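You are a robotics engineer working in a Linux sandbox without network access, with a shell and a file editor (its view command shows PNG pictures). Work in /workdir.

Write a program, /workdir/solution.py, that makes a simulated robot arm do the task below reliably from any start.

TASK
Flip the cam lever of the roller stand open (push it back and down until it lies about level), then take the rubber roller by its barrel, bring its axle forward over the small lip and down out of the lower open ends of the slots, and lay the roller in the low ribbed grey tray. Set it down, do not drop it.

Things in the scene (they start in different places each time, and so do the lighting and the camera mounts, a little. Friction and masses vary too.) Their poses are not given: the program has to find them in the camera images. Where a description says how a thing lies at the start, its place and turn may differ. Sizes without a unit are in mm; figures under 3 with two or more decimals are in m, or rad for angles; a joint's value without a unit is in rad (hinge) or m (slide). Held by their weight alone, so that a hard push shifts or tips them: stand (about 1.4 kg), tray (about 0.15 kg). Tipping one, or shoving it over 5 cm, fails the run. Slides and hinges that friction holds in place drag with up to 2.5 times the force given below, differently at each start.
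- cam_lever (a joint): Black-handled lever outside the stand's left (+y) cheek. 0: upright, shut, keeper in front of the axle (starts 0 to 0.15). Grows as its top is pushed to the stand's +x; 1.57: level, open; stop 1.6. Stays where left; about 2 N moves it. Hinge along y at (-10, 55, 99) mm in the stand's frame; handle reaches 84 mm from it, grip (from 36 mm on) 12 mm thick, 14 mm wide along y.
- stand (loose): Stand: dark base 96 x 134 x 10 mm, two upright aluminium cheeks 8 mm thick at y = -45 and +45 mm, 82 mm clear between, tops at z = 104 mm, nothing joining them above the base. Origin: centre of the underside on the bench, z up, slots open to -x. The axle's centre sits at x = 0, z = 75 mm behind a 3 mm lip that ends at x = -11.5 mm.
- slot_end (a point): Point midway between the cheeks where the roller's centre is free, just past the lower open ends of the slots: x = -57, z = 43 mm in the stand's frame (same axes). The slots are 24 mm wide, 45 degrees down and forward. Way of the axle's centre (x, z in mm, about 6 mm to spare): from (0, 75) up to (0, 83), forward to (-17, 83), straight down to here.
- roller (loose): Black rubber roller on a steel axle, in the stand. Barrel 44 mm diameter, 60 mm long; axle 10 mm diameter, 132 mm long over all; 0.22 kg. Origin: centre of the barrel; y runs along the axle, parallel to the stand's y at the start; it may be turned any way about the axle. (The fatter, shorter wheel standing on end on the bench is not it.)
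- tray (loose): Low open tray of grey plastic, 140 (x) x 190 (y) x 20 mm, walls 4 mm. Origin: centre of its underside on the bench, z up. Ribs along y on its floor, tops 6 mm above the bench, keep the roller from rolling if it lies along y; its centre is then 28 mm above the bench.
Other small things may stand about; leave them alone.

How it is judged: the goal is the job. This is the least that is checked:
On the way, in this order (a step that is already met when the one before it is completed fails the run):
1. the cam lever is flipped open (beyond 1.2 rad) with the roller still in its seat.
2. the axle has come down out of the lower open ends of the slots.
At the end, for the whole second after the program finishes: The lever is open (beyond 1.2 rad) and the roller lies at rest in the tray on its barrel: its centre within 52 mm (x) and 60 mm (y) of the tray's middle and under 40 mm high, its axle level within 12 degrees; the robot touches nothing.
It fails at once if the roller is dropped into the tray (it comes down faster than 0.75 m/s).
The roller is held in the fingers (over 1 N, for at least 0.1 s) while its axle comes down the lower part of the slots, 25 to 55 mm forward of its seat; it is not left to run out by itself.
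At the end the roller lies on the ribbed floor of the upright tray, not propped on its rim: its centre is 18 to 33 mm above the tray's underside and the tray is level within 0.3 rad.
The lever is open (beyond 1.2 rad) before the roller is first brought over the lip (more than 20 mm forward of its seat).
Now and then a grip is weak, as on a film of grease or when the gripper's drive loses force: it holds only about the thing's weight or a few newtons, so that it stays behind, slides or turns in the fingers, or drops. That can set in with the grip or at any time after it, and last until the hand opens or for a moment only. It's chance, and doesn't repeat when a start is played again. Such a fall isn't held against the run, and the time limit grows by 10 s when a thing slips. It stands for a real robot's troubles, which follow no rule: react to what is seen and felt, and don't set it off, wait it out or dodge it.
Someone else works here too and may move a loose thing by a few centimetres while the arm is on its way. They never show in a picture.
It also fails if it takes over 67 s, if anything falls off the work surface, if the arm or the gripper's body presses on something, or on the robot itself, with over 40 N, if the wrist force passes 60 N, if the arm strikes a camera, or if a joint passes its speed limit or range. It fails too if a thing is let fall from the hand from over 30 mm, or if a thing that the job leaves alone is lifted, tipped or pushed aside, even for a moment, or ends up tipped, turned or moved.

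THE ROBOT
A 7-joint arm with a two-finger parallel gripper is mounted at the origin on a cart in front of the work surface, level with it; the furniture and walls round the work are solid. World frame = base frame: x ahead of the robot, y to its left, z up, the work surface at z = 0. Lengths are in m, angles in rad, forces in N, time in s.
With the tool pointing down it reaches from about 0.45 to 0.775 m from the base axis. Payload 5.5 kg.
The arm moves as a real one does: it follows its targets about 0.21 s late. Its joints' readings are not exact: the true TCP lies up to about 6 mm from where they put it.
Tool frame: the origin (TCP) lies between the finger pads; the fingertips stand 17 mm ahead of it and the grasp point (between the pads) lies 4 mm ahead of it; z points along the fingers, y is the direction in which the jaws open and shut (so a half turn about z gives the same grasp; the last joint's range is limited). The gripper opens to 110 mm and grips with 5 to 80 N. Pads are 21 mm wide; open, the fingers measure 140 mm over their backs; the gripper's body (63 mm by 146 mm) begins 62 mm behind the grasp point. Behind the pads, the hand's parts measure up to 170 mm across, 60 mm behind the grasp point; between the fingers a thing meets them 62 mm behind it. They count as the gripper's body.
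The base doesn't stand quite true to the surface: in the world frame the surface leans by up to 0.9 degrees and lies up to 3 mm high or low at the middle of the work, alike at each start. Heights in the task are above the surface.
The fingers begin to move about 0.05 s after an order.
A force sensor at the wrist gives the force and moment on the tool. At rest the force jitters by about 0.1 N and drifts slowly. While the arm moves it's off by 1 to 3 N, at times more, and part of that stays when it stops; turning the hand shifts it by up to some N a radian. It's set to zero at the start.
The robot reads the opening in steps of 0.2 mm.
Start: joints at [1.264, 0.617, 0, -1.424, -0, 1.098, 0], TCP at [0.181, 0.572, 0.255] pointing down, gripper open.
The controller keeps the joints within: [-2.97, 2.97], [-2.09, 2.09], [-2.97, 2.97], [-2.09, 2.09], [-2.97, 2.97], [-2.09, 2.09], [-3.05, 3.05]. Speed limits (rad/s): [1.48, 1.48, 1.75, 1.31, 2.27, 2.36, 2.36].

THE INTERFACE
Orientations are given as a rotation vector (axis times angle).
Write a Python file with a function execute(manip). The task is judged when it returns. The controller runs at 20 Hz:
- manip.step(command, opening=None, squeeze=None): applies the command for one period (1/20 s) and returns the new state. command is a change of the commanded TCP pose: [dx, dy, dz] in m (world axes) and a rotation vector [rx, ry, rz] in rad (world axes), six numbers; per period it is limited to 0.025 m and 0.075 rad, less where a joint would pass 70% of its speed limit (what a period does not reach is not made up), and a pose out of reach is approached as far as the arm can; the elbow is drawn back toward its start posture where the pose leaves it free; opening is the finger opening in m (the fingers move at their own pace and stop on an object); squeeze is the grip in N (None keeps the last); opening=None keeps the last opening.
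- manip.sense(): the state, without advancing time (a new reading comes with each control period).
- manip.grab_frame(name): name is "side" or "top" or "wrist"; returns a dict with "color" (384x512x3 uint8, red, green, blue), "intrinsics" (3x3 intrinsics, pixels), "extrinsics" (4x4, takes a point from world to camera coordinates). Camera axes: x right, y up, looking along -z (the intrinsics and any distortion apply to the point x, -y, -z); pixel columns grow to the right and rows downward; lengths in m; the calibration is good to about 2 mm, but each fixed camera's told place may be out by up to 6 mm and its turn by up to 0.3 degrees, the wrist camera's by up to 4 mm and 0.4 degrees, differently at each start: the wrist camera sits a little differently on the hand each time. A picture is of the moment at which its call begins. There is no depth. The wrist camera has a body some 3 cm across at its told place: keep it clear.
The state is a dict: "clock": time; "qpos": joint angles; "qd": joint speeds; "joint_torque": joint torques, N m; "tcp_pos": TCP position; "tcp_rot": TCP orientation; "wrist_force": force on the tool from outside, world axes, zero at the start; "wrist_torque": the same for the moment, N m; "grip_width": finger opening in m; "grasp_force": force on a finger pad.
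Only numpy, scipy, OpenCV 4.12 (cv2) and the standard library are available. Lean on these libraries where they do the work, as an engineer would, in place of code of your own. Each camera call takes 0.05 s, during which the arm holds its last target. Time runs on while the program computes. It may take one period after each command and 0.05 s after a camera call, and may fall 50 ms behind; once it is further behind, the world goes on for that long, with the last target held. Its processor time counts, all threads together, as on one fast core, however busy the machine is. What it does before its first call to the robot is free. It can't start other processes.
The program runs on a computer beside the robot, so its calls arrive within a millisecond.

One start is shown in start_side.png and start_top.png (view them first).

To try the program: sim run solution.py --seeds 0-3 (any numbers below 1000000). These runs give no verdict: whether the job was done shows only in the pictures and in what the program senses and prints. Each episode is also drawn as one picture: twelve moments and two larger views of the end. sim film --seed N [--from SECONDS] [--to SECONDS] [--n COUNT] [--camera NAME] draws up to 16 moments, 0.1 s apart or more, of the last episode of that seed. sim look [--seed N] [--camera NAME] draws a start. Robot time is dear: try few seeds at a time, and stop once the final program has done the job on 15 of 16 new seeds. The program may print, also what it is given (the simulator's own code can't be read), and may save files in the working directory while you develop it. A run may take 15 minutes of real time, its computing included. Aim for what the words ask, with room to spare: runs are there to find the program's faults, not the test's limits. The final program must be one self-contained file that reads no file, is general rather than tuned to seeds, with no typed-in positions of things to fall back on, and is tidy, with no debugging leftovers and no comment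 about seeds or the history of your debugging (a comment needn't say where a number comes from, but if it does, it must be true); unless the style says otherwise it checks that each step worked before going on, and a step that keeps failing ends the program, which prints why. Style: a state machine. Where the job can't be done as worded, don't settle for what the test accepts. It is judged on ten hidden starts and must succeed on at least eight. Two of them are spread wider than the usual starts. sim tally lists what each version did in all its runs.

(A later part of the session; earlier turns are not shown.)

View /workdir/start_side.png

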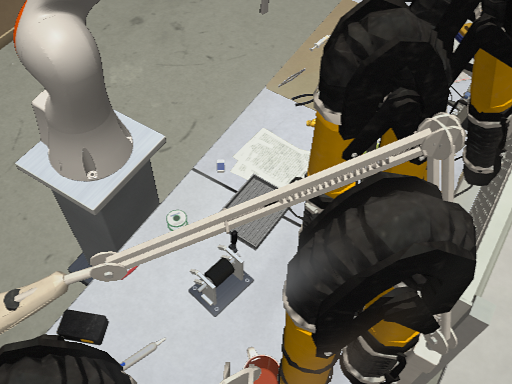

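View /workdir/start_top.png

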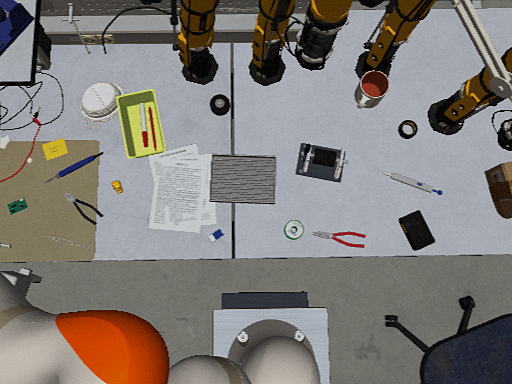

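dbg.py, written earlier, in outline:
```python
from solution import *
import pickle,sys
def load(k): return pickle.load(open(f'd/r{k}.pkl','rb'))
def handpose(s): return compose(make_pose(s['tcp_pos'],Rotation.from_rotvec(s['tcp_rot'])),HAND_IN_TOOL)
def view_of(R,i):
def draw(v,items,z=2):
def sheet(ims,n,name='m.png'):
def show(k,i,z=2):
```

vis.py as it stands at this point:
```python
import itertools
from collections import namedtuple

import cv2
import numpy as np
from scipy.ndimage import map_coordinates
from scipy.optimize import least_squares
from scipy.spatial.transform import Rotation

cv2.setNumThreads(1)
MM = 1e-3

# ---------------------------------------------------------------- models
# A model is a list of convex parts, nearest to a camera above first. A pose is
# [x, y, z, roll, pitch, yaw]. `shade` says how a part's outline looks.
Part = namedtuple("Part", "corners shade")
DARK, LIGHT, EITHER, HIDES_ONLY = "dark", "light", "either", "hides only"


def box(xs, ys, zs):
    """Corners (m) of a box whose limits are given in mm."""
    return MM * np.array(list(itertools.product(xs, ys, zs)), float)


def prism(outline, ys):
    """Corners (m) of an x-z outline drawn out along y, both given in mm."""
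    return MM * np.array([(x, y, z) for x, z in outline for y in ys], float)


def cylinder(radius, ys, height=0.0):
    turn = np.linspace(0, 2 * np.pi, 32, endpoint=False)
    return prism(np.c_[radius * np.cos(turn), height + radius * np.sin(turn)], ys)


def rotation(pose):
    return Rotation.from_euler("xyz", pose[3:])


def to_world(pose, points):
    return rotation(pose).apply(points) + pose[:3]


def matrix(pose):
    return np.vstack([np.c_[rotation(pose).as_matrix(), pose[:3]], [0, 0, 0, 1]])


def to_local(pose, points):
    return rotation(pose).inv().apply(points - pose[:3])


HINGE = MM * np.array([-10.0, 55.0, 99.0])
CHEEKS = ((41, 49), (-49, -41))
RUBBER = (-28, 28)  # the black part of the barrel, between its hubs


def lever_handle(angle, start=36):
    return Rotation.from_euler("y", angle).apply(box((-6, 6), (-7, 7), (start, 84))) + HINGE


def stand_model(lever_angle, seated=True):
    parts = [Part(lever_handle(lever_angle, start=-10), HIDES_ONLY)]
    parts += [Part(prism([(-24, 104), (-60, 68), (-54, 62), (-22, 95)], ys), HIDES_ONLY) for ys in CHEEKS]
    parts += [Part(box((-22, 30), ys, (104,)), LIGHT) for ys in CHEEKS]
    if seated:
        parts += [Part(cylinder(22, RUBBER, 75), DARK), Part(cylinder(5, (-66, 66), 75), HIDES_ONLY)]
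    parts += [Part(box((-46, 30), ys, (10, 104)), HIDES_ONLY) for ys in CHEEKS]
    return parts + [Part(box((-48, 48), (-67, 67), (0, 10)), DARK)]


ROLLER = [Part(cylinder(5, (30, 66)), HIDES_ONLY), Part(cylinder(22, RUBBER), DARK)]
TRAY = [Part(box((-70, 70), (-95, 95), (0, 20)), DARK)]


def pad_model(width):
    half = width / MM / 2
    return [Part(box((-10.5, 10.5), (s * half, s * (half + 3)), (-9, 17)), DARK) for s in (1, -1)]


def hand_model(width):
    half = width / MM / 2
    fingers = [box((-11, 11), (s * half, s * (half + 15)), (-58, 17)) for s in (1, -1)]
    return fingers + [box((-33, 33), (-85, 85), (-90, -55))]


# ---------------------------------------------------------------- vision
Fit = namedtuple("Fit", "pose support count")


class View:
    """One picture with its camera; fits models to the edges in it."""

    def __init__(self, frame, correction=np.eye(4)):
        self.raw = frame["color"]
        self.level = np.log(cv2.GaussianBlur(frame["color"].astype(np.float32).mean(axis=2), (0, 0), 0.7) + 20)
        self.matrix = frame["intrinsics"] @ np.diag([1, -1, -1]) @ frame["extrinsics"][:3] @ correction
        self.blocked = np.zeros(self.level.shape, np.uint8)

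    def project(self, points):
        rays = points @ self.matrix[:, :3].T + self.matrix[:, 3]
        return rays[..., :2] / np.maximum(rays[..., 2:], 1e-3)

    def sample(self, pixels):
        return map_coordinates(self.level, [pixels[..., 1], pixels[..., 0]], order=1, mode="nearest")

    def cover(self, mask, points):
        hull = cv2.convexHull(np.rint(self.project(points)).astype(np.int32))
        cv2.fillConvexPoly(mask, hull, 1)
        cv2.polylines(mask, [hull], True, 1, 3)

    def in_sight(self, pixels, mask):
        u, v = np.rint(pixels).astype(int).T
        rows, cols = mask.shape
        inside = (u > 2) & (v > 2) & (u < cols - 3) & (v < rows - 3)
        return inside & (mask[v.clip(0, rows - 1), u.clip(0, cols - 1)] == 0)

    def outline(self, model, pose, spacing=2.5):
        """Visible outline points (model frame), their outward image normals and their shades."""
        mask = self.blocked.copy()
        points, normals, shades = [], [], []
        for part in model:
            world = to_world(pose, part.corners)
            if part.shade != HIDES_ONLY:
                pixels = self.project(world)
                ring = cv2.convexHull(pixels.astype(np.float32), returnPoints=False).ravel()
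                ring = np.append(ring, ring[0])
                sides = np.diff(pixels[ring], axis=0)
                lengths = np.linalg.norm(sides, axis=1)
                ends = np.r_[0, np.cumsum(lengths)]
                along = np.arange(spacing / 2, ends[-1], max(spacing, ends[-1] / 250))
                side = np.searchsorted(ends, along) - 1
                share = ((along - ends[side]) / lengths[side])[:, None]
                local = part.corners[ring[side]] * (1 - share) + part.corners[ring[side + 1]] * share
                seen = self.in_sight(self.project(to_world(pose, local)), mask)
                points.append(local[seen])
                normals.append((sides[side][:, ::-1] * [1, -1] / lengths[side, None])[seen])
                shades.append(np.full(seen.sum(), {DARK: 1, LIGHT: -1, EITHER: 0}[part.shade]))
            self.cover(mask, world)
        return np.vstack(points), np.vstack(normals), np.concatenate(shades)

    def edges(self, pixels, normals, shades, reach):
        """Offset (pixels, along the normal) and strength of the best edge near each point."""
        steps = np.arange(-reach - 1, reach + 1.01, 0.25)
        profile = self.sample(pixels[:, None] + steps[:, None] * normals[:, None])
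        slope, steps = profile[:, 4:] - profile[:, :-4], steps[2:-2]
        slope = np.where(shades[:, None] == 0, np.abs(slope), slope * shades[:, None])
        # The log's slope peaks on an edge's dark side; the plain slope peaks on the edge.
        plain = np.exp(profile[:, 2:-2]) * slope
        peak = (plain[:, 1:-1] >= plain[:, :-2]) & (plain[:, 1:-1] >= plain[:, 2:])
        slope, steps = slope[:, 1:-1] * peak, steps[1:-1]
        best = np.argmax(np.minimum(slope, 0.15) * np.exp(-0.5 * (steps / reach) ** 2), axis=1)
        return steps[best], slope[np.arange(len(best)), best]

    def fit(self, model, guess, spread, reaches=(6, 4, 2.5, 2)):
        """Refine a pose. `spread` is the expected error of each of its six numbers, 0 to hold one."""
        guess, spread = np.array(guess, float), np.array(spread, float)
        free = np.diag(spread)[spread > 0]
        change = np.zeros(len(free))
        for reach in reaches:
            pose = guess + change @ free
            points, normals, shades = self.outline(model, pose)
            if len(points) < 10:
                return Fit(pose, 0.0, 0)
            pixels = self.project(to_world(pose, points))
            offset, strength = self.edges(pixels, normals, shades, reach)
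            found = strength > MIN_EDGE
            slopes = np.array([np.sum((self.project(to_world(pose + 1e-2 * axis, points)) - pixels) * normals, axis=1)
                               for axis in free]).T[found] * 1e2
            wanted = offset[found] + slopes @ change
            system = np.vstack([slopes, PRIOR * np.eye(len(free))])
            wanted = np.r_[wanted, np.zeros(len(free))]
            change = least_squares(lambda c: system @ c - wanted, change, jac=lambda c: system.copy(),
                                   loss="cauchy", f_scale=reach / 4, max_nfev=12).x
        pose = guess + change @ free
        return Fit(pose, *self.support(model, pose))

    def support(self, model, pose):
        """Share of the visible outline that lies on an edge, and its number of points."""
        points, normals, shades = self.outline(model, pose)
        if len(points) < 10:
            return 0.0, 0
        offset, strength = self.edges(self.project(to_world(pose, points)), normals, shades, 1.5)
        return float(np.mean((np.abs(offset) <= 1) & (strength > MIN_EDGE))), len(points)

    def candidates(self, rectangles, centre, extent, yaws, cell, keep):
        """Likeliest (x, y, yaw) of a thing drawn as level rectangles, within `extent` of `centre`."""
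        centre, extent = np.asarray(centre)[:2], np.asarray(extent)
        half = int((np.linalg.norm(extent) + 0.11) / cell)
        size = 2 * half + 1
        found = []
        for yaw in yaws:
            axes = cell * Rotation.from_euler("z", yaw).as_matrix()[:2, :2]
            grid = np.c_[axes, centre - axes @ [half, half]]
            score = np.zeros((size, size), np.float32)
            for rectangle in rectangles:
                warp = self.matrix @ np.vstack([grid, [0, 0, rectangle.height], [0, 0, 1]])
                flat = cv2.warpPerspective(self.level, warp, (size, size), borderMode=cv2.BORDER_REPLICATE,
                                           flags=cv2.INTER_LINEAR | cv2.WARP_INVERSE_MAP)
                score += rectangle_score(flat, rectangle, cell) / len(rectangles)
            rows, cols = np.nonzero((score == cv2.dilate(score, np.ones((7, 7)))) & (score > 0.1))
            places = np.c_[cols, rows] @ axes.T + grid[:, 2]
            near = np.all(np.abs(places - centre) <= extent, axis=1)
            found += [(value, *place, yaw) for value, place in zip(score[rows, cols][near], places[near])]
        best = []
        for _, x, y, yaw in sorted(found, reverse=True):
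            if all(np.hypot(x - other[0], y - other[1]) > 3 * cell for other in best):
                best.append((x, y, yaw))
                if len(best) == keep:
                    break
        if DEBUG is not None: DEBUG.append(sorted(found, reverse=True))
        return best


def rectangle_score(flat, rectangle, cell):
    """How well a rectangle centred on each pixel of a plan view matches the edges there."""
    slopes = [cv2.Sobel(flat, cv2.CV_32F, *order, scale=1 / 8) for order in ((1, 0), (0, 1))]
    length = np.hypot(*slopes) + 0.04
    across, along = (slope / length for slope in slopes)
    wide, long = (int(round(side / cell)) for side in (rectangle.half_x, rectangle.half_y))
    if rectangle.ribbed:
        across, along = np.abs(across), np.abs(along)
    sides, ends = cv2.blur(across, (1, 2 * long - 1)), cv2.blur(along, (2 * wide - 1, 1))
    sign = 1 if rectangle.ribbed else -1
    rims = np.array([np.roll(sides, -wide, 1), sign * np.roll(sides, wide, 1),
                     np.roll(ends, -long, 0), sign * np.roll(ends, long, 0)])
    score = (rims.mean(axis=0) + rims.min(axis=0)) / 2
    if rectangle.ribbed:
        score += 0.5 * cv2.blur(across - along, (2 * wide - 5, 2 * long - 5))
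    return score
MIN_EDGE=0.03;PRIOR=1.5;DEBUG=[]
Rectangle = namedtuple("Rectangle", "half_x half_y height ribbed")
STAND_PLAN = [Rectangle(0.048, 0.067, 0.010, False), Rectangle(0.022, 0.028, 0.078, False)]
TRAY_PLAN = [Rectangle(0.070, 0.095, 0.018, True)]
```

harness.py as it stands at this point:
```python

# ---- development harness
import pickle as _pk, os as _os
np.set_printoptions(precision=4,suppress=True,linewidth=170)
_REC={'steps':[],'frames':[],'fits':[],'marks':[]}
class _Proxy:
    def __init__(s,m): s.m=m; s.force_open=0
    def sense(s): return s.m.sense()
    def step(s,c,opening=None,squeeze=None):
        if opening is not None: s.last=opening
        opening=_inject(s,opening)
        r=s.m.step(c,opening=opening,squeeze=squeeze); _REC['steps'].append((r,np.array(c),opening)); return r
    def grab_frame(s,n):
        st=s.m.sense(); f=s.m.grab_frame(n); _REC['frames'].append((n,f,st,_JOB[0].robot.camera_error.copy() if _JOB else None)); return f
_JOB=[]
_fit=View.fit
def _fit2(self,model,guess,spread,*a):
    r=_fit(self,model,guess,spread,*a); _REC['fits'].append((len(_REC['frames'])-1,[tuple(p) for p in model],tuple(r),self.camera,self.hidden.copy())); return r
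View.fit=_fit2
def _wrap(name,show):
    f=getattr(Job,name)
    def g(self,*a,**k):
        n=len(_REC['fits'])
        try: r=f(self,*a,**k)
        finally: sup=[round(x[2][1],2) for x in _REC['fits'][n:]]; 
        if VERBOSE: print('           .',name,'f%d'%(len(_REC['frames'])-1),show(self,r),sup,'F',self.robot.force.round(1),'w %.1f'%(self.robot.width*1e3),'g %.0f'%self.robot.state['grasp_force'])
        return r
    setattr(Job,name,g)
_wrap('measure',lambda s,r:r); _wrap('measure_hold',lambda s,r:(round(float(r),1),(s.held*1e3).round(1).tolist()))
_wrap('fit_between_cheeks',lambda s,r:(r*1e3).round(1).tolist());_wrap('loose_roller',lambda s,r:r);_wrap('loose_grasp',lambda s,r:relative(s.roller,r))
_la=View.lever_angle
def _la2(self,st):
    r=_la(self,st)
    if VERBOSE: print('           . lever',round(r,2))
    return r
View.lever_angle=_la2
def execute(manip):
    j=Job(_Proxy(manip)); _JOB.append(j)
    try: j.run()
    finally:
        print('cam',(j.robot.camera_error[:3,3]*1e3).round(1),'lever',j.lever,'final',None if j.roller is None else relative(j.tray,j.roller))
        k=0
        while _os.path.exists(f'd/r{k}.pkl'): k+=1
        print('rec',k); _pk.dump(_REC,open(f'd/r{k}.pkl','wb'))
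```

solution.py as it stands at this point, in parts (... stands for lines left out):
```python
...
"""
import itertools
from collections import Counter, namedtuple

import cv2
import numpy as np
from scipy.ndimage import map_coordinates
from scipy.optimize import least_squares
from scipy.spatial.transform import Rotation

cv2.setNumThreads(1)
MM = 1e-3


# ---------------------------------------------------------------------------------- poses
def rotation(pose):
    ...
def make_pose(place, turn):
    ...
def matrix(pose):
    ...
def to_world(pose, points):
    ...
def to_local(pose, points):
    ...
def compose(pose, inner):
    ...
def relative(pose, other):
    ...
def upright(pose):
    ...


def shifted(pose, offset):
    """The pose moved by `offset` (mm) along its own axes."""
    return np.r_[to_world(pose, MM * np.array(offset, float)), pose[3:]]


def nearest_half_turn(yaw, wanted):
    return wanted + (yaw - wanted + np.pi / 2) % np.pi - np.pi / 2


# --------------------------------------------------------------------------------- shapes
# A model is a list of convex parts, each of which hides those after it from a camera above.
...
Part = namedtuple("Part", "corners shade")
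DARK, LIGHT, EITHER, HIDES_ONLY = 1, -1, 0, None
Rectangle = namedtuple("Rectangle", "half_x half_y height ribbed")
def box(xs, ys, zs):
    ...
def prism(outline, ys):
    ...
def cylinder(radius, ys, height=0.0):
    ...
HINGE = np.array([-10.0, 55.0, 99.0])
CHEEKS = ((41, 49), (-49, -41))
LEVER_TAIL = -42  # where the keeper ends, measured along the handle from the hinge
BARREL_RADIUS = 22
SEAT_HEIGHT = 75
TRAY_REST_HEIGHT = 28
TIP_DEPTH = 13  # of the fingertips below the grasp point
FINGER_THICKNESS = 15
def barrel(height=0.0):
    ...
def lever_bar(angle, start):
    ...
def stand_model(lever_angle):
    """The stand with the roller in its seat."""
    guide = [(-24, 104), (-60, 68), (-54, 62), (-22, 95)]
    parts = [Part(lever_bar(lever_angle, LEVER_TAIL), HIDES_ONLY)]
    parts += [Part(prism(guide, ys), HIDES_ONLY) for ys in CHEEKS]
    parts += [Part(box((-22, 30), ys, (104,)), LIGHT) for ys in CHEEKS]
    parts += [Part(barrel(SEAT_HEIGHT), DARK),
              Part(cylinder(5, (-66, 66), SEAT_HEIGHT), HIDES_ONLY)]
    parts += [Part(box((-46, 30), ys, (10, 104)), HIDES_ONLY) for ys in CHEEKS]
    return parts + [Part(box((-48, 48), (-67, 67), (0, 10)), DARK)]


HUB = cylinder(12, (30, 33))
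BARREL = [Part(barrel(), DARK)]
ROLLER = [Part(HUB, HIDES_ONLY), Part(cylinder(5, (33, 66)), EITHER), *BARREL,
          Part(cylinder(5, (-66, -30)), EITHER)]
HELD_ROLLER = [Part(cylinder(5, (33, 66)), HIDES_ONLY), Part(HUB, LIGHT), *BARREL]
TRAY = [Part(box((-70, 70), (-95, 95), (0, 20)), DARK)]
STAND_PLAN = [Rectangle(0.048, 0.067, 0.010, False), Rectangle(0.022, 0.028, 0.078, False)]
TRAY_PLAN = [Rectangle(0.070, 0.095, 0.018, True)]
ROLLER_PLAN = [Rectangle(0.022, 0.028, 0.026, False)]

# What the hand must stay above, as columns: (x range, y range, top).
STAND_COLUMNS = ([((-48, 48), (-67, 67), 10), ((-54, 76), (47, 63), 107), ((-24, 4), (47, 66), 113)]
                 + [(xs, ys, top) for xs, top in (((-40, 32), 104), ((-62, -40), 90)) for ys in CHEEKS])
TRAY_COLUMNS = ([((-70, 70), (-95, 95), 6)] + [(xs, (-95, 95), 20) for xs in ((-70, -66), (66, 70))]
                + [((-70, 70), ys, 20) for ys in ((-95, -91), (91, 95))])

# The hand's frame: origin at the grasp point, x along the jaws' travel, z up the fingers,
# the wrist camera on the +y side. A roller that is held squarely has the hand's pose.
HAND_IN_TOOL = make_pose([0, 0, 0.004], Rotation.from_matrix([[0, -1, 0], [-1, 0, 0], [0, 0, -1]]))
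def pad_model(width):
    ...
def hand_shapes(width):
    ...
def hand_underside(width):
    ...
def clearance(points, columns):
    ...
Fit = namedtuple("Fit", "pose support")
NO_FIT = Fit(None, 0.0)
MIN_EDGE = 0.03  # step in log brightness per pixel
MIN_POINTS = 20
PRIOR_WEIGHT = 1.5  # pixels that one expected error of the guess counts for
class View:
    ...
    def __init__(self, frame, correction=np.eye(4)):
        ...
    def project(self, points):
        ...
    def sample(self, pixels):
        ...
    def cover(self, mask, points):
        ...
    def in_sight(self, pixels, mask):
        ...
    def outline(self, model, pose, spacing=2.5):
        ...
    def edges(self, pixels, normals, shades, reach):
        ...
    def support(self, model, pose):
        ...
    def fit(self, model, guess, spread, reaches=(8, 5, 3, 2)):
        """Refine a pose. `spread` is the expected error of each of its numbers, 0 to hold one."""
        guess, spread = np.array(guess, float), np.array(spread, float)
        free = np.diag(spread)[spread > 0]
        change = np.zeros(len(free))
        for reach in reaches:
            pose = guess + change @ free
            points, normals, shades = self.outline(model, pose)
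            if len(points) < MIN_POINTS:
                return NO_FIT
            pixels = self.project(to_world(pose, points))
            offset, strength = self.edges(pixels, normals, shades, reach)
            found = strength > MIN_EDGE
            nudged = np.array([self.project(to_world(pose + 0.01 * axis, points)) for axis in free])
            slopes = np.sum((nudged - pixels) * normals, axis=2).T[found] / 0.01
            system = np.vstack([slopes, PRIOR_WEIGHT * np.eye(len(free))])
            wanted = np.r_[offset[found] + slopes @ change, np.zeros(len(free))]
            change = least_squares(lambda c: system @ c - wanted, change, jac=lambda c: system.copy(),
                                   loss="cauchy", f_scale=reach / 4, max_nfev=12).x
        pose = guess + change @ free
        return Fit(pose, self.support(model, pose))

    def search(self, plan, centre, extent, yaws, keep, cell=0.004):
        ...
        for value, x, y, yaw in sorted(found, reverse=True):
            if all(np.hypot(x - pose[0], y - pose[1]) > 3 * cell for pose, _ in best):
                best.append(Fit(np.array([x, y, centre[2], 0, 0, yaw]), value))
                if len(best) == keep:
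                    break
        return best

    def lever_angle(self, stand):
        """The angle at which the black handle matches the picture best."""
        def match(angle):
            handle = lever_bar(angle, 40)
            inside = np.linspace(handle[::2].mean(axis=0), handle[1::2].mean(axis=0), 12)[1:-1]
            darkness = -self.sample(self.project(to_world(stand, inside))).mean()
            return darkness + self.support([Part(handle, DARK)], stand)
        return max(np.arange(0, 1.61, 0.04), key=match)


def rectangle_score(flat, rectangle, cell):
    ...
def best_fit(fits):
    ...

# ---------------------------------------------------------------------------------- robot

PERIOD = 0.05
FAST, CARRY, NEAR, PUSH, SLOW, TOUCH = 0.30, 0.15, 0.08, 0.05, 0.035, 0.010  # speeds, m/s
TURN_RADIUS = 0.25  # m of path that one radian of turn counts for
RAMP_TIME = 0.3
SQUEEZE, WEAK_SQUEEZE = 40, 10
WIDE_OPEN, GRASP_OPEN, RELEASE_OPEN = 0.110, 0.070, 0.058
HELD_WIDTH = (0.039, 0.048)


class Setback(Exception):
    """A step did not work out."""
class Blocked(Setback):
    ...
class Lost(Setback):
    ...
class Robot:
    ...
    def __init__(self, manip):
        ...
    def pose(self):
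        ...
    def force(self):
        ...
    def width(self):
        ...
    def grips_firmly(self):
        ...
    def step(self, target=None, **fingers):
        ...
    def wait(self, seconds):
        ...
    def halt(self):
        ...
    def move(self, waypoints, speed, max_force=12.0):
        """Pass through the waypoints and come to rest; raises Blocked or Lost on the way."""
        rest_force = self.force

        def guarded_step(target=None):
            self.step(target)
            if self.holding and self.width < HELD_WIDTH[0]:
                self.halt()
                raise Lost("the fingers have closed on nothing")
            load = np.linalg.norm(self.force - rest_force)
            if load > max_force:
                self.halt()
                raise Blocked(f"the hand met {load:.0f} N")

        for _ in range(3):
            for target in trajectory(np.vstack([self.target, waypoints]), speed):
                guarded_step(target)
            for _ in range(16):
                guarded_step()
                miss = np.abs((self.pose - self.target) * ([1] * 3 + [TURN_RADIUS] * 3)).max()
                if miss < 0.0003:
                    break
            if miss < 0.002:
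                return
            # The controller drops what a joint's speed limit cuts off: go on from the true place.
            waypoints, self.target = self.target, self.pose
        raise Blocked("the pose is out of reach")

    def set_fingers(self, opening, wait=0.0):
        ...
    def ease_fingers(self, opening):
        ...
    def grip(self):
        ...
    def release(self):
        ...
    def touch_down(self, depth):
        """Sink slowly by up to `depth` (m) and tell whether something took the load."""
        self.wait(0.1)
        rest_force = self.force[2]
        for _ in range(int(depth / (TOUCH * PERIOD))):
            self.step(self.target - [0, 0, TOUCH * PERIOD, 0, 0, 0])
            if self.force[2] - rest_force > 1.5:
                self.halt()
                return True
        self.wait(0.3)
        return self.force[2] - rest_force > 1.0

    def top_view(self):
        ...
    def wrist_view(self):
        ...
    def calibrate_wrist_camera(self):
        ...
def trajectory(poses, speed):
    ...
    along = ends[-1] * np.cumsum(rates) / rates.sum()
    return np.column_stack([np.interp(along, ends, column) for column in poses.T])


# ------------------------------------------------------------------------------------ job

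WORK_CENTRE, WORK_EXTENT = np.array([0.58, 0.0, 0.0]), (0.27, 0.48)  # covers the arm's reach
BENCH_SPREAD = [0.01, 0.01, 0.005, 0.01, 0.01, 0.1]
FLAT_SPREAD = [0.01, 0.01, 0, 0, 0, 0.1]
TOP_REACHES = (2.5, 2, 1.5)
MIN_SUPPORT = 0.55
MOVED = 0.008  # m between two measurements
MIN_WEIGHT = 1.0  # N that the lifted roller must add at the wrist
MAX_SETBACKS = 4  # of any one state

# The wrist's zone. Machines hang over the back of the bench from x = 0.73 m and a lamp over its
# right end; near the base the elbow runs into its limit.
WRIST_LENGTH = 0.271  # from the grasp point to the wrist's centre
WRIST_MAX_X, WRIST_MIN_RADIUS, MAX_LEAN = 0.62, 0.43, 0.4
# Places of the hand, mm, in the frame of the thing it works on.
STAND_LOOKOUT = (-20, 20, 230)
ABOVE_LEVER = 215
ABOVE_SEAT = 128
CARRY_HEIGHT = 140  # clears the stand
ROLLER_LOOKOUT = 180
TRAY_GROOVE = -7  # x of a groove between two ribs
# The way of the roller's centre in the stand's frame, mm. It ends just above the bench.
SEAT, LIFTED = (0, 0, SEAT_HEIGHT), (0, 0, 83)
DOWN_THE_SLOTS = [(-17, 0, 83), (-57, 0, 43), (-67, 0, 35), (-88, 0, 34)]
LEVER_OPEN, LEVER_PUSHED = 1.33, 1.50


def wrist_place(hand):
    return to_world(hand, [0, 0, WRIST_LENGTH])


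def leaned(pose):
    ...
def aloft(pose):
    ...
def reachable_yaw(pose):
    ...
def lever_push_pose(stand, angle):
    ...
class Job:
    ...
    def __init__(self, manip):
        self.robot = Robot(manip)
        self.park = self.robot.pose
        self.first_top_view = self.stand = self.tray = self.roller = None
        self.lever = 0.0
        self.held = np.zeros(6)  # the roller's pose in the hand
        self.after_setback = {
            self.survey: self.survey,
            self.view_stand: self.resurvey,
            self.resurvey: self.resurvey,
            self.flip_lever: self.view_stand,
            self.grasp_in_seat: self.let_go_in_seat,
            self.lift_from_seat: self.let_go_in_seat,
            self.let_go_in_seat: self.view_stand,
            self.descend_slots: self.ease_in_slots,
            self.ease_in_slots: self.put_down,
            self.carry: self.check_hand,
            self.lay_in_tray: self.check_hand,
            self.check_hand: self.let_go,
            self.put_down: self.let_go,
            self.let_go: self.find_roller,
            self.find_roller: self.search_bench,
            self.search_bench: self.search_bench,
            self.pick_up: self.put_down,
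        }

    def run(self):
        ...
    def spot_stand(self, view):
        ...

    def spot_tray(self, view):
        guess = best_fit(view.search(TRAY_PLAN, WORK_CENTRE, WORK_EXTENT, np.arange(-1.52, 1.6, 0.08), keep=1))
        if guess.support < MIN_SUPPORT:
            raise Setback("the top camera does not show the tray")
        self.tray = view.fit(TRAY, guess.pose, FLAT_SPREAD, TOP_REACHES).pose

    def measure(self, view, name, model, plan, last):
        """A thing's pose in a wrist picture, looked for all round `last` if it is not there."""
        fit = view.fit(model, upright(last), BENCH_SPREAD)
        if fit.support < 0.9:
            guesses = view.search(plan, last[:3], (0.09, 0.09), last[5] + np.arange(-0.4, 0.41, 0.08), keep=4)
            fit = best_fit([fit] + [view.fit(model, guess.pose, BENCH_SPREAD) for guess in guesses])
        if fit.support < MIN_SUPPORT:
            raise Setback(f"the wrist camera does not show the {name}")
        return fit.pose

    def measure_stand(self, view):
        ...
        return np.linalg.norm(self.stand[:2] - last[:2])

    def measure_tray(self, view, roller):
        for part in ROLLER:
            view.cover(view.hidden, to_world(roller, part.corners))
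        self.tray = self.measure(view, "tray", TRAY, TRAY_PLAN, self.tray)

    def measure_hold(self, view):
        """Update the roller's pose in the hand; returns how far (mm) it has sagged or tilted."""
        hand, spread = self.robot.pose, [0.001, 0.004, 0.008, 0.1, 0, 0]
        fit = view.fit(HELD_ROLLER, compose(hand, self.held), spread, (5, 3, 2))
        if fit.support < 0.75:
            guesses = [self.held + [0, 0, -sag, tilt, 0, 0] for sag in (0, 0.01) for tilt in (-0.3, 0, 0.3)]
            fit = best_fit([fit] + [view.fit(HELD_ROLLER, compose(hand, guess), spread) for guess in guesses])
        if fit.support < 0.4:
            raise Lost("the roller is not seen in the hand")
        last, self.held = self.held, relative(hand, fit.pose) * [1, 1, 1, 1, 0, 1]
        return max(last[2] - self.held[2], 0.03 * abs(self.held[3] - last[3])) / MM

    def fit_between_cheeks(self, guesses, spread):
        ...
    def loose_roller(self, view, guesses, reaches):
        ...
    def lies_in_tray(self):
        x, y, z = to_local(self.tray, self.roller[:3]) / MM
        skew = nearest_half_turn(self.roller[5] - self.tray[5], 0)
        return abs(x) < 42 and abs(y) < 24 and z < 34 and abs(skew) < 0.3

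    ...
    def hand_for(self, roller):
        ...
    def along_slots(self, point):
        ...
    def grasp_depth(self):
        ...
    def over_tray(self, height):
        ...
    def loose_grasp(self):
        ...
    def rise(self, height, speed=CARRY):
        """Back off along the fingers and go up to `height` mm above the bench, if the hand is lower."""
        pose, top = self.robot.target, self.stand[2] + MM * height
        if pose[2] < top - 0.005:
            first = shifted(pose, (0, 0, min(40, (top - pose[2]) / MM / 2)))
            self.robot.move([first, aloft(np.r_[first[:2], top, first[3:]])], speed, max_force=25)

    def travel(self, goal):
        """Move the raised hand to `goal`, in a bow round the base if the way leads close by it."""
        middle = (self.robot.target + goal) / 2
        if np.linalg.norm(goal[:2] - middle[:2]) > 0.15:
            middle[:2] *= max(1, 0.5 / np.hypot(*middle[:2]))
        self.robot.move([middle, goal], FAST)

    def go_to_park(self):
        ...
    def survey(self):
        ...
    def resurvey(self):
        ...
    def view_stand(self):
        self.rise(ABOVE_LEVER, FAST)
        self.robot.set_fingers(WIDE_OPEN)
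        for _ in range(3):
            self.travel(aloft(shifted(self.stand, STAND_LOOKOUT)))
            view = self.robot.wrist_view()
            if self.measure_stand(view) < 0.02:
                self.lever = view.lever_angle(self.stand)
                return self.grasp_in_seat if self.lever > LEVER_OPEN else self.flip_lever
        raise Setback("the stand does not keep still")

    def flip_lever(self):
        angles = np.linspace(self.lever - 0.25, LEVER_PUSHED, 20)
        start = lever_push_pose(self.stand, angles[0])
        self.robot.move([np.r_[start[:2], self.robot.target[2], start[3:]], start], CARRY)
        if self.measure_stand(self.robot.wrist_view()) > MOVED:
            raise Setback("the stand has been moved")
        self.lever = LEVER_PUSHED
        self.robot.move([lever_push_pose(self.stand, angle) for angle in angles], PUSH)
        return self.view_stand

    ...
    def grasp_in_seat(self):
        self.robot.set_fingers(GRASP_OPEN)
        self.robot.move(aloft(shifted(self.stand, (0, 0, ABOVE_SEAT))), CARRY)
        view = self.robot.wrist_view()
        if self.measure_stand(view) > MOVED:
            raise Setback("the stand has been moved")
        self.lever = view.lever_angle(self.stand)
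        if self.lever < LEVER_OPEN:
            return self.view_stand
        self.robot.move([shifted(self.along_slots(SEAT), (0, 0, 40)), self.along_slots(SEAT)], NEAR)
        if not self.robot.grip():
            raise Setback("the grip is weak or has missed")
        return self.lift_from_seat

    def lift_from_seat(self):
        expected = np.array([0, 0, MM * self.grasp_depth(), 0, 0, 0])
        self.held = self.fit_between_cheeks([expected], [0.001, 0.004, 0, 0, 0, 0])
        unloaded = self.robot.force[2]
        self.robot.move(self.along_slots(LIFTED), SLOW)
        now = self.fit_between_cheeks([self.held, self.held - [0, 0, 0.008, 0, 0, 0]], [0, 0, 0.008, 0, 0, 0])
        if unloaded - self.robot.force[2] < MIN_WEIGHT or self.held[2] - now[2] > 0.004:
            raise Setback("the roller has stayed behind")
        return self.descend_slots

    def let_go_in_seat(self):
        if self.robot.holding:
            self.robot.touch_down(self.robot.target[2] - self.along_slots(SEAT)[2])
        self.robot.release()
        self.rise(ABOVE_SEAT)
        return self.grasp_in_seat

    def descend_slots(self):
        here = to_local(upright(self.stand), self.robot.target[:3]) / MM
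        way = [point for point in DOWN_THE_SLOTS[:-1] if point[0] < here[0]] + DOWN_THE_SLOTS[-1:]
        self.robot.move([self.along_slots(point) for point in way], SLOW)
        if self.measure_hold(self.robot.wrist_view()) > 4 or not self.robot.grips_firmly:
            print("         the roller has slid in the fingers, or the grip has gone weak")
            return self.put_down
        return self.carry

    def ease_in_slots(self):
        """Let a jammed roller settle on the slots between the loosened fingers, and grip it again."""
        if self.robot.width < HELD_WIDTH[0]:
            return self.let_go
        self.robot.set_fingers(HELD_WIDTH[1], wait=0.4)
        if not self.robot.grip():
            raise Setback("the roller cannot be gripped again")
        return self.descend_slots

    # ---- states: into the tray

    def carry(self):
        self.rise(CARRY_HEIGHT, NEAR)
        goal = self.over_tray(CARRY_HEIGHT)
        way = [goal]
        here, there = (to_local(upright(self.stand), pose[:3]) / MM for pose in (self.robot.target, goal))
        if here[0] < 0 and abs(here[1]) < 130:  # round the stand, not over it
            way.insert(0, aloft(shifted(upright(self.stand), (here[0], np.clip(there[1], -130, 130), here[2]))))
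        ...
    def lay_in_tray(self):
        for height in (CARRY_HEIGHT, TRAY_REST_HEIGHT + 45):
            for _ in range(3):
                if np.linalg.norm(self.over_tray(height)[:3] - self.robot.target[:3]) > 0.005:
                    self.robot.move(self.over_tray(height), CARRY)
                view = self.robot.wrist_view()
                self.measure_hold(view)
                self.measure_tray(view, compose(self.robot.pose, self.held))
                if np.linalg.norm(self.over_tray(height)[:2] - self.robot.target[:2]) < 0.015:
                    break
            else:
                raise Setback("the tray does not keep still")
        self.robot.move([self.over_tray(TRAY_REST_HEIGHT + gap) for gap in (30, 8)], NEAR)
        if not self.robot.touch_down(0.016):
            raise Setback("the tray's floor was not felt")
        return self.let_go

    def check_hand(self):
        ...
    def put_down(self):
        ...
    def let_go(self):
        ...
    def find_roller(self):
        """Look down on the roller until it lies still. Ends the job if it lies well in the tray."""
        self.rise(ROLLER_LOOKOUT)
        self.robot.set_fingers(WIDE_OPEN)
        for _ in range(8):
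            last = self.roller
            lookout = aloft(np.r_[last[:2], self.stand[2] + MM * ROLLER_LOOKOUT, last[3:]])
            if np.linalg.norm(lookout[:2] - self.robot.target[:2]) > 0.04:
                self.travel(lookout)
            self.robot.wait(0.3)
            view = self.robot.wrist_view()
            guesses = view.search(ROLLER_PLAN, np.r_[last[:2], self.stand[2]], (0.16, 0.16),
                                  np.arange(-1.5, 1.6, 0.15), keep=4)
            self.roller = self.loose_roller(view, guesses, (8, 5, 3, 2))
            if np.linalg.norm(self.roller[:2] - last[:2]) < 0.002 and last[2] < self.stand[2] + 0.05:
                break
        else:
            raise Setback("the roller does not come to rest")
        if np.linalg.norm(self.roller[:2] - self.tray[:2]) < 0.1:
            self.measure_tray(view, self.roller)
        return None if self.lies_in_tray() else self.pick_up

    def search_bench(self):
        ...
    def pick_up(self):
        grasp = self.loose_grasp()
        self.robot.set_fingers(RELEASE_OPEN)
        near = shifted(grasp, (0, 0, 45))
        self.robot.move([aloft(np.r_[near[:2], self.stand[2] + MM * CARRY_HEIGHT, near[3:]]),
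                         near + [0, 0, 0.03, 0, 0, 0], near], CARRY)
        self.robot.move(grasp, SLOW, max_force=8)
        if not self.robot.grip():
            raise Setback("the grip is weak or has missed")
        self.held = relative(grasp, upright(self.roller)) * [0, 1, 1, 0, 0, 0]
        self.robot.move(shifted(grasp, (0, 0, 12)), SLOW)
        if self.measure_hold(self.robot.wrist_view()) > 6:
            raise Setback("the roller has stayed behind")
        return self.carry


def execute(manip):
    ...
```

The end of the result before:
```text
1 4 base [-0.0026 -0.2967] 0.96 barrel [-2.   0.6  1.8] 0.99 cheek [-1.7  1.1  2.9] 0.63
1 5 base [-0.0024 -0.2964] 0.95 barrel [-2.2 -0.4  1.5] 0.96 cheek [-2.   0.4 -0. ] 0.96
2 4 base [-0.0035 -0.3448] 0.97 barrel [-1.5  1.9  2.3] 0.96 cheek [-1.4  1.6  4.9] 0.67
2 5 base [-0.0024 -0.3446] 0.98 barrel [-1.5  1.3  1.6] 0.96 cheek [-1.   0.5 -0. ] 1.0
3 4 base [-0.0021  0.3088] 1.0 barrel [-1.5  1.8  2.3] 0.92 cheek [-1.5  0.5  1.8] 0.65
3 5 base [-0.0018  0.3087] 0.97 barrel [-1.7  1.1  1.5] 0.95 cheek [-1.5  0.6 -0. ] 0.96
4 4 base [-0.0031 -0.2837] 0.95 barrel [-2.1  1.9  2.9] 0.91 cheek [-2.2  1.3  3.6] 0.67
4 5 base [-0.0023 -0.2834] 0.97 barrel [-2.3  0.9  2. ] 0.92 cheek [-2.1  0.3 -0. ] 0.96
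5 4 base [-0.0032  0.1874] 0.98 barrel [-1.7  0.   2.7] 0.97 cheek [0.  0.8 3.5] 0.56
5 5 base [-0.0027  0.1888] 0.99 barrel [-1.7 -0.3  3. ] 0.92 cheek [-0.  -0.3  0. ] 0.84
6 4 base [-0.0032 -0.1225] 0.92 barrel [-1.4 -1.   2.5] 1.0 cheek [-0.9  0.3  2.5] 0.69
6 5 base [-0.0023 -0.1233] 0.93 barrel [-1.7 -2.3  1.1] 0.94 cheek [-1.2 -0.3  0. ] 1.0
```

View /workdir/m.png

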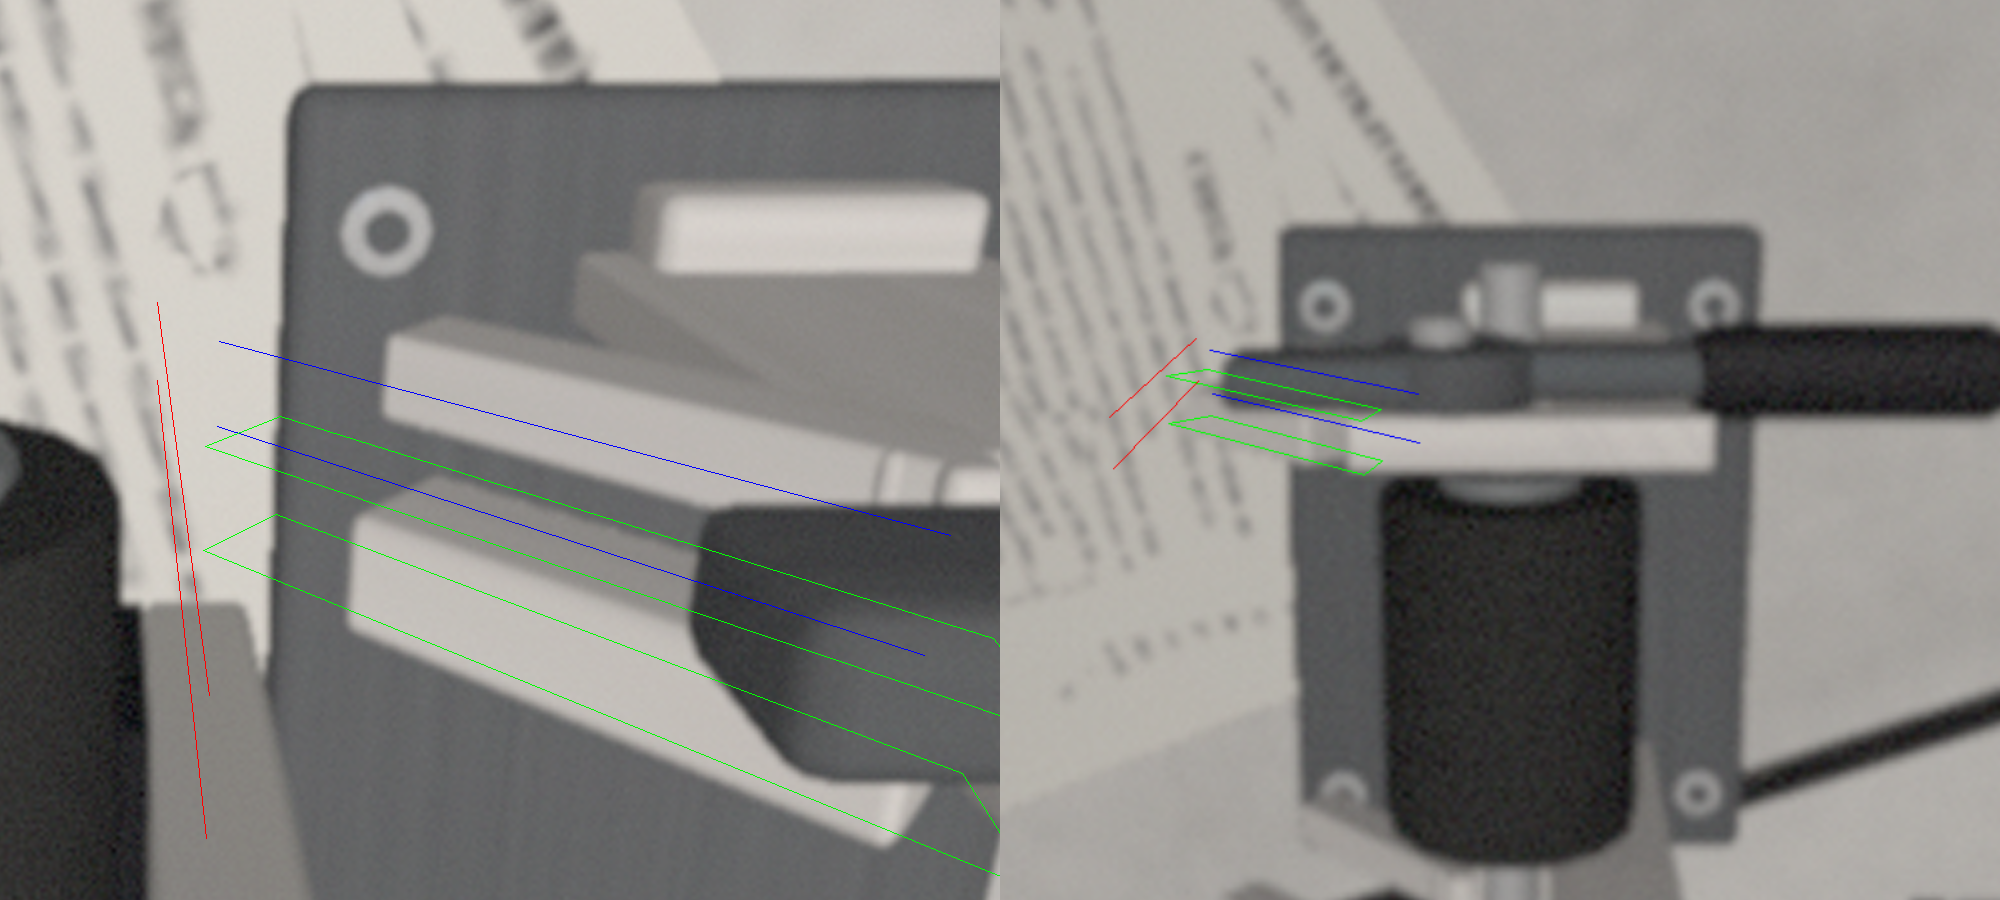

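```bash
cd /workdir; python3 - <<'E'
s=open('solution.py').read()
def rep(a,b):
    global s
    assert s.count(a)==1,(s.count(a),a)
    s=s.replace(a,b)
def between(a,b,new):
    global s
    i=s.index(a);j=s.index(b,i);s=s[:i]+new+s[j:]
rep("from scipy.optimize import least_squares\n","")
between("            system = np.vstack([slopes","        pose = guess + change @ free\n        return Fit",'''            wanted = offset[found] + slopes @ change
            for _ in range(8):  # least squares that plays down stray edges, but never the guess
                weighted = slopes.T / (1 + ((slopes @ change - wanted) / (reach / 4)) ** 2)
                change = np.linalg.solve(weighted @ slopes + PRIOR_WEIGHT ** 2 * np.eye(len(free)), weighted @ wanted)
''')
rep("guide = [(-24, 104), (-60, 68), (-54, 62), (-22, 95)]","guide = [(-24, 100), (-51, 73), (-44, 66), (-22, 90)]")
rep("((-62, -40), 90)","((-52, -40), 88)")
rep("HUB = cylinder(12, (30, 33))","HUB = cylinder(12, (30, 32))")
s=s.replace("cylinder(5, (33, 66))","cylinder(5, (32, 66))")
rep('''TRAY = [Part(box((-70, 70), (-95, 95), (0, 20)), DARK)]''','''TRAY_INSIDE = Part(box((-66, 66), (-91, 91), (20,)), DARK)
TRAY_OUTSIDE = Part(box((-70, 70), (-95, 95), (0, 20)), DARK)
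TRAY = [TRAY_INSIDE, TRAY_OUTSIDE._replace(shade=EITHER)]''')
rep("view.fit(TRAY, guess.pose, FLAT_SPREAD","view.fit([TRAY_OUTSIDE], guess.pose, FLAT_SPREAD")
between("    def measure(self","    def measure_hold",'''    def find_stand(self, view):
        """The stand's pose in a wrist picture; it is looked for all round if it is not where it was."""
        model = stand_model(self.lever)
        fit = view.fit(model, upright(self.stand), STAND_SPREAD)
        if fit.support < 0.75:
            guesses = view.search_near(STAND_PLAN, self.stand)
            fit = best_fit([fit] + [view.fit(model, guess, STAND_SPREAD) for guess in guesses])
        if fit.support < MIN_SUPPORT:
            raise Setback("the wrist camera does not show the stand")
        return fit.pose

    def find_tray(self, view, roller):
        """The tray's pose in a wrist picture. Either edge of its rim may be the plainer one."""
        for part in ROLLER:
            view.cover(view.hidden, to_world(roller, part.corners))
        last = np.r_[self.tray[:2], self.stand[2], 0, 0, self.tray[5]]
        rough = [view.fit([part], guess, TRAY_SPREAD)
                 for guess in [last] + view.search_near(TRAY_PLAN, last)[:2] for part in (TRAY_INSIDE, TRAY_OUTSIDE)]
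        fit = best_fit(view.fit(TRAY, each.pose, TRAY_SPREAD, (3, 2)) for each in rough if each.support > 0.3)
        if fit.support < MIN_TRAY_SUPPORT:
            raise Setback("the wrist camera does not show the tray")
        return fit.pose

''')
rep('''    def lever_angle(self''','''    def search_near(self, plan, pose):
        """Likely poses of a thing that may have been moved a few centimetres from `pose`."""
        yaws = pose[5] + np.arange(-0.4, 0.41, 0.08)
        return [guess.pose for guess in self.search(plan, pose[:3], (0.09, 0.09), yaws, keep=4)]

    def lever_angle(self''')
rep("BENCH_SPREAD = [0.01, 0.01, 0.005, 0.01, 0.01, 0.1]\n","STAND_SPREAD = [0.01, 0.01, 0.005, 0.01, 0.01, 0.1]\nTRAY_SPREAD = [0.01, 0.01, 0.002, 0, 0, 0.1]\n")
rep("MIN_SUPPORT = 0.55\n","MIN_SUPPORT, MIN_TRAY_SUPPORT = 0.55, 0.45\n")
rep("MOVED = 0.008","MOVED = 0.007")
rep("SQUEEZE, WEAK_SQUEEZE = 40, 10","SQUEEZE, WEAK_SQUEEZE = 40, 20")
rep('''            if self.measure_stand(view) < 0.02:
''','''            last, self.stand = self.stand, self.find_stand(view)
            if apart(last, self.stand) < 0.02:
''')
rep('''        if self.measure_stand(self.robot.wrist_view()) > MOVED:
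''','''        seen = self.find_stand(self.robot.wrist_view())
        if apart(seen, self.stand) > MOVED:
            self.stand = seen
''')
rep('''        if self.measure_stand(view) > MOVED:
''','''        last, self.stand = self.stand, self.find_stand(view)
        if apart(last, self.stand) > MOVED:
''')
rep("self.measure_tray(view, compose(self.robot.pose, self.held))","self.tray = self.find_tray(view, compose(self.robot.pose, self.held))")
rep("self.measure_tray(view, self.roller)","self.tray = self.find_tray(view, self.roller)")
rep("np.linalg.norm(self.over_tray(height)[:2] - self.robot.target[:2])","apart(self.over_tray(height), self.robot.target)")
rep("np.linalg.norm(lookout[:2] - self.robot.target[:2])","apart(lookout, self.robot.target)")
rep("np.linalg.norm(self.roller[:2] - last[:2])","apart(self.roller, last)")
rep("np.linalg.norm(self.roller[:2] - self.tray[:2])","apart(self.roller, self.tray)")
rep("np.linalg.norm(goal[:2] - middle[:2])","apart(goal, middle)")
rep('''def nearest_half_turn''','''def apart(pose, other):
    """Distance in plan."""
    return np.linalg.norm(pose[:2] - other[:2])


def nearest_half_turn''')
rep("x, y, z = to_local(self.tray, self.roller[:3]) / MM","x, y, _ = to_local(self.tray, self.roller[:3]) / MM")
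rep(" and z < 34 and"," and")
between("# The way of the roller's centre","LEVER_OPEN,",'''# The way of the roller's centre in the stand's frame, mm.
SEAT, LIFTED, OVER_LIP, SLOT_END = (0, 0, SEAT_HEIGHT), (0, 0, 83), (-17, 0, 83), (-57, 0, 43)
CLEAR_OF_SLOTS = (-68, 0, 47)
DOWN_TO_BENCH = [(-65, 0, 35), (-73, 0, 33)]
''')
rep('''        rest_force = self.force

        def guarded''','''        max_force = max(max_force, np.linalg.norm(self.force) + 4)

        def guarded''')
rep("load = np.linalg.norm(self.force - rest_force)","load = np.linalg.norm(self.force)")
rep(", speed, max_force=25)",", speed)")
rep('''        unloaded = self.robot.force[2]
        self.robot.move(self.along_slots(LIFTED), SLOW)
''','''        self.unloaded = self.robot.force[2]
        self.robot.move(self.along_slots(LIFTED), SLOW)
        self.weight = self.unloaded - self.robot.force[2]
''')
rep("if unloaded - self.robot.force[2] < MIN_WEIGHT or self.held[2] - now[2] > 0.004:","if self.weight < MIN_WEIGHT or self.held[2] - now[2] > 0.004 or not self.robot.grips_firmly:")
rep('''"the roller has stayed behind")
        return self.descend''','''"the roller has stayed behind or the grip has gone weak")
        return self.descend''')
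rep("        self.after_setback = {","        self.unloaded = self.weight = 0.0  # upward wrist force without the roller, and its weight\n        self.after_setback = {")
between("    def descend_slots","    def ease_in_slots",'''    def descend_slots(self):
        forward = to_local(self.stand, self.robot.target[:3])[0] / MM
        way = [OVER_LIP, SLOT_END] if forward > OVER_LIP[0] else [SLOT_END]
        self.robot.move([self.along_slots(point) for point in way], SLOW)
        if self.robot.grips_firmly and self.unloaded - self.robot.force[2] > 0.6 * self.weight:
            return self.leave_slots
        print("         the grip has gone weak")
        return self.guide_to_bench

    def leave_slots(self):
        self.robot.move(self.along_slots(CLEAR_OF_SLOTS), SLOW)
        if self.measure_hold(self.robot.wrist_view()) > 5:
            raise Setback("the roller has slid in the fingers")
        return self.carry

    def guide_to_bench(self):
        """Keep a poorly held roller between the fingers until it is on the bench, clear of the stand."""
        if self.robot.width > HELD_WIDTH[0]:
            self.robot.move([self.along_slots(point) for point in DOWN_TO_BENCH], SLOW / 2)
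        return self.put_down

''')
rep("            self.ease_in_slots: self.put_down,\n","            self.ease_in_slots: self.guide_to_bench,\n            self.leave_slots: self.guide_to_bench,\n            self.guide_to_bench: self.let_go,\n")
rep('''        if not self.robot.grip():
            raise Setback("the roller cannot be gripped again")''','''        if not self.robot.grip():
            raise Setback("the roller cannot be gripped again")''')
rep("for gap in (30, 8)]","for gap in (30, 9)]")
rep("touch_down(0.016)","touch_down(0.018)")
open('solution.py','w').write(s)
h=open('harness.py').read()
h=h.replace("_wrap('measure',lambda s,r:r)","_wrap('find_stand',lambda s,r:r);_wrap('find_tray',lambda s,r:r)")
open('harness.py','w').write(h)
E
cat > t7.py <<'E'
from dbg import *
import time
class J(Job):
    def __init__(s): pass
_f=View.fit;L=[]
def f(*a):
    r=_f(*a);L.append(round(r.support,2));return r
View.fit=f
for k,idx in ((2,(9,10,12)),(3,(9,10,11)),(4,(9,10,11)),(5,(10,11,12)),(6,(9,10,14))):
  R=load(k)
  for i in idx:
    v=view_of(R,i);j=J();fits=[f for f in R['fits'] if f[0]==i]
    j.tray=max([f[2] for f in fits if len(f[1][0][0])==8],key=lambda r:r[1])[0]+[.02,-.01,0,0,0,.05];j.stand=np.array([0,0,-.001])
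    rol=max([f[2] for f in fits if len(f[1])>2],key=lambda r:r[1])[0]
    L.clear();t=time.time();print(k,i,j.find_tray(v,rol),L,round(time.time()-t,2))
E
python3 t7.py
```

```text
2 9 [ 0.5435 -0.2073  0.0012  0.      0.      0.1066] [0.24, 0.51, 0.99, 0.99, 0.56, 0.57, 0.25, 0.82, 0.8, 0.56, 0.55] 0.1
2 10 [ 0.544  -0.2113  0.0009  0.      0.      0.1078] [0.24, 0.29, 0.41, 1.0, 0.1, 0.08, 0.32, 0.99] 0.07
2 12 [ 0.5438 -0.211   0.0017  0.      0.      0.1073] [0.44, 0.63, 0.8, 1.0, 0.5, 0.62, 0.33, 0.45, 0.76, 0.94, 0.39, 0.43] 0.11
3 9 [ 0.5464  0.1951  0.0011  0.      0.     -0.0507] [0.24, 0.29, 0.97, 0.96, 0.16, 0.17, 0.8, 0.74] 0.07
3 10 [ 0.5465  0.1914  0.0011  0.      0.     -0.0518] [0.24, 0.57, 0.96, 1.0, 0.12, 0.35, 0.29, 0.83, 0.73, 0.26] 0.09
3 11 [ 0.546   0.1912  0.0015  0.      0.     -0.0514] [0.63, 0.62, 0.8, 0.98, 0.46, 0.36, 0.55, 0.47, 0.77, 0.98, 0.31, 0.29] 0.12
4 9 [ 0.703  -0.0823  0.0011  0.      0.      0.1786] [0.17, 0.52, 0.99, 0.98, 0.62, 0.37, 0.37, 0.8, 0.54, 0.62, 0.29] 0.08
4 10 [ 0.7037 -0.0861  0.0008  0.      0.      0.1776] [0.04, 0.22, 1.0, 1.0, 0.64, 0.43, 0.99, 0.68, 0.62, 0.33] 0.08
4 11 [ 0.7034 -0.0862  0.0002  0.      0.      0.1778] [0.27, 0.26, 0.5, 0.52, 1.0, 0.42, 0.27, 0.42, 0.98, 0.38] 0.09
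5 10 [0.602  0.1337 0.0014 0.     0.     0.2059] [0.24, 0.22, 1.0, 0.97, 0.09, 0.12, 0.9, 0.65] 0.08
5 11 [0.5979 0.1536 0.0011 0.     0.     0.2057] [0.22, 0.22, 0.57, 0.55, 0.15, 0.16, 0.68, 0.42] 0.07
5 12 [0.6019 0.1339 0.0015 0.     0.     0.2055] [0.63, 0.23, 1.0, 0.97, 0.56, 0.59, 0.64, 0.97, 0.75, 0.36, 0.42] 0.11
6 9 [ 0.479  -0.2545  0.0016  0.      0.      0.1815] [0.22, 0.21, 1.0, 0.96, 0.17, 0.4, 1.0, 0.65, 0.4] 0.07
6 10 [ 0.4757 -0.2358  0.0013  0.      0.      0.1819] [0.2, 0.11, 0.54, 0.53, 0.15, 0.14, 0.53, 0.27] 0.08
6 14 [ 0.4791 -0.2541  0.002   0.      0.      0.1821] [0.68, 0.27, 1.0, 0.71, 0.48, 0.28, 0.59, 0.97, 0.63, 0.39] 0.1
```

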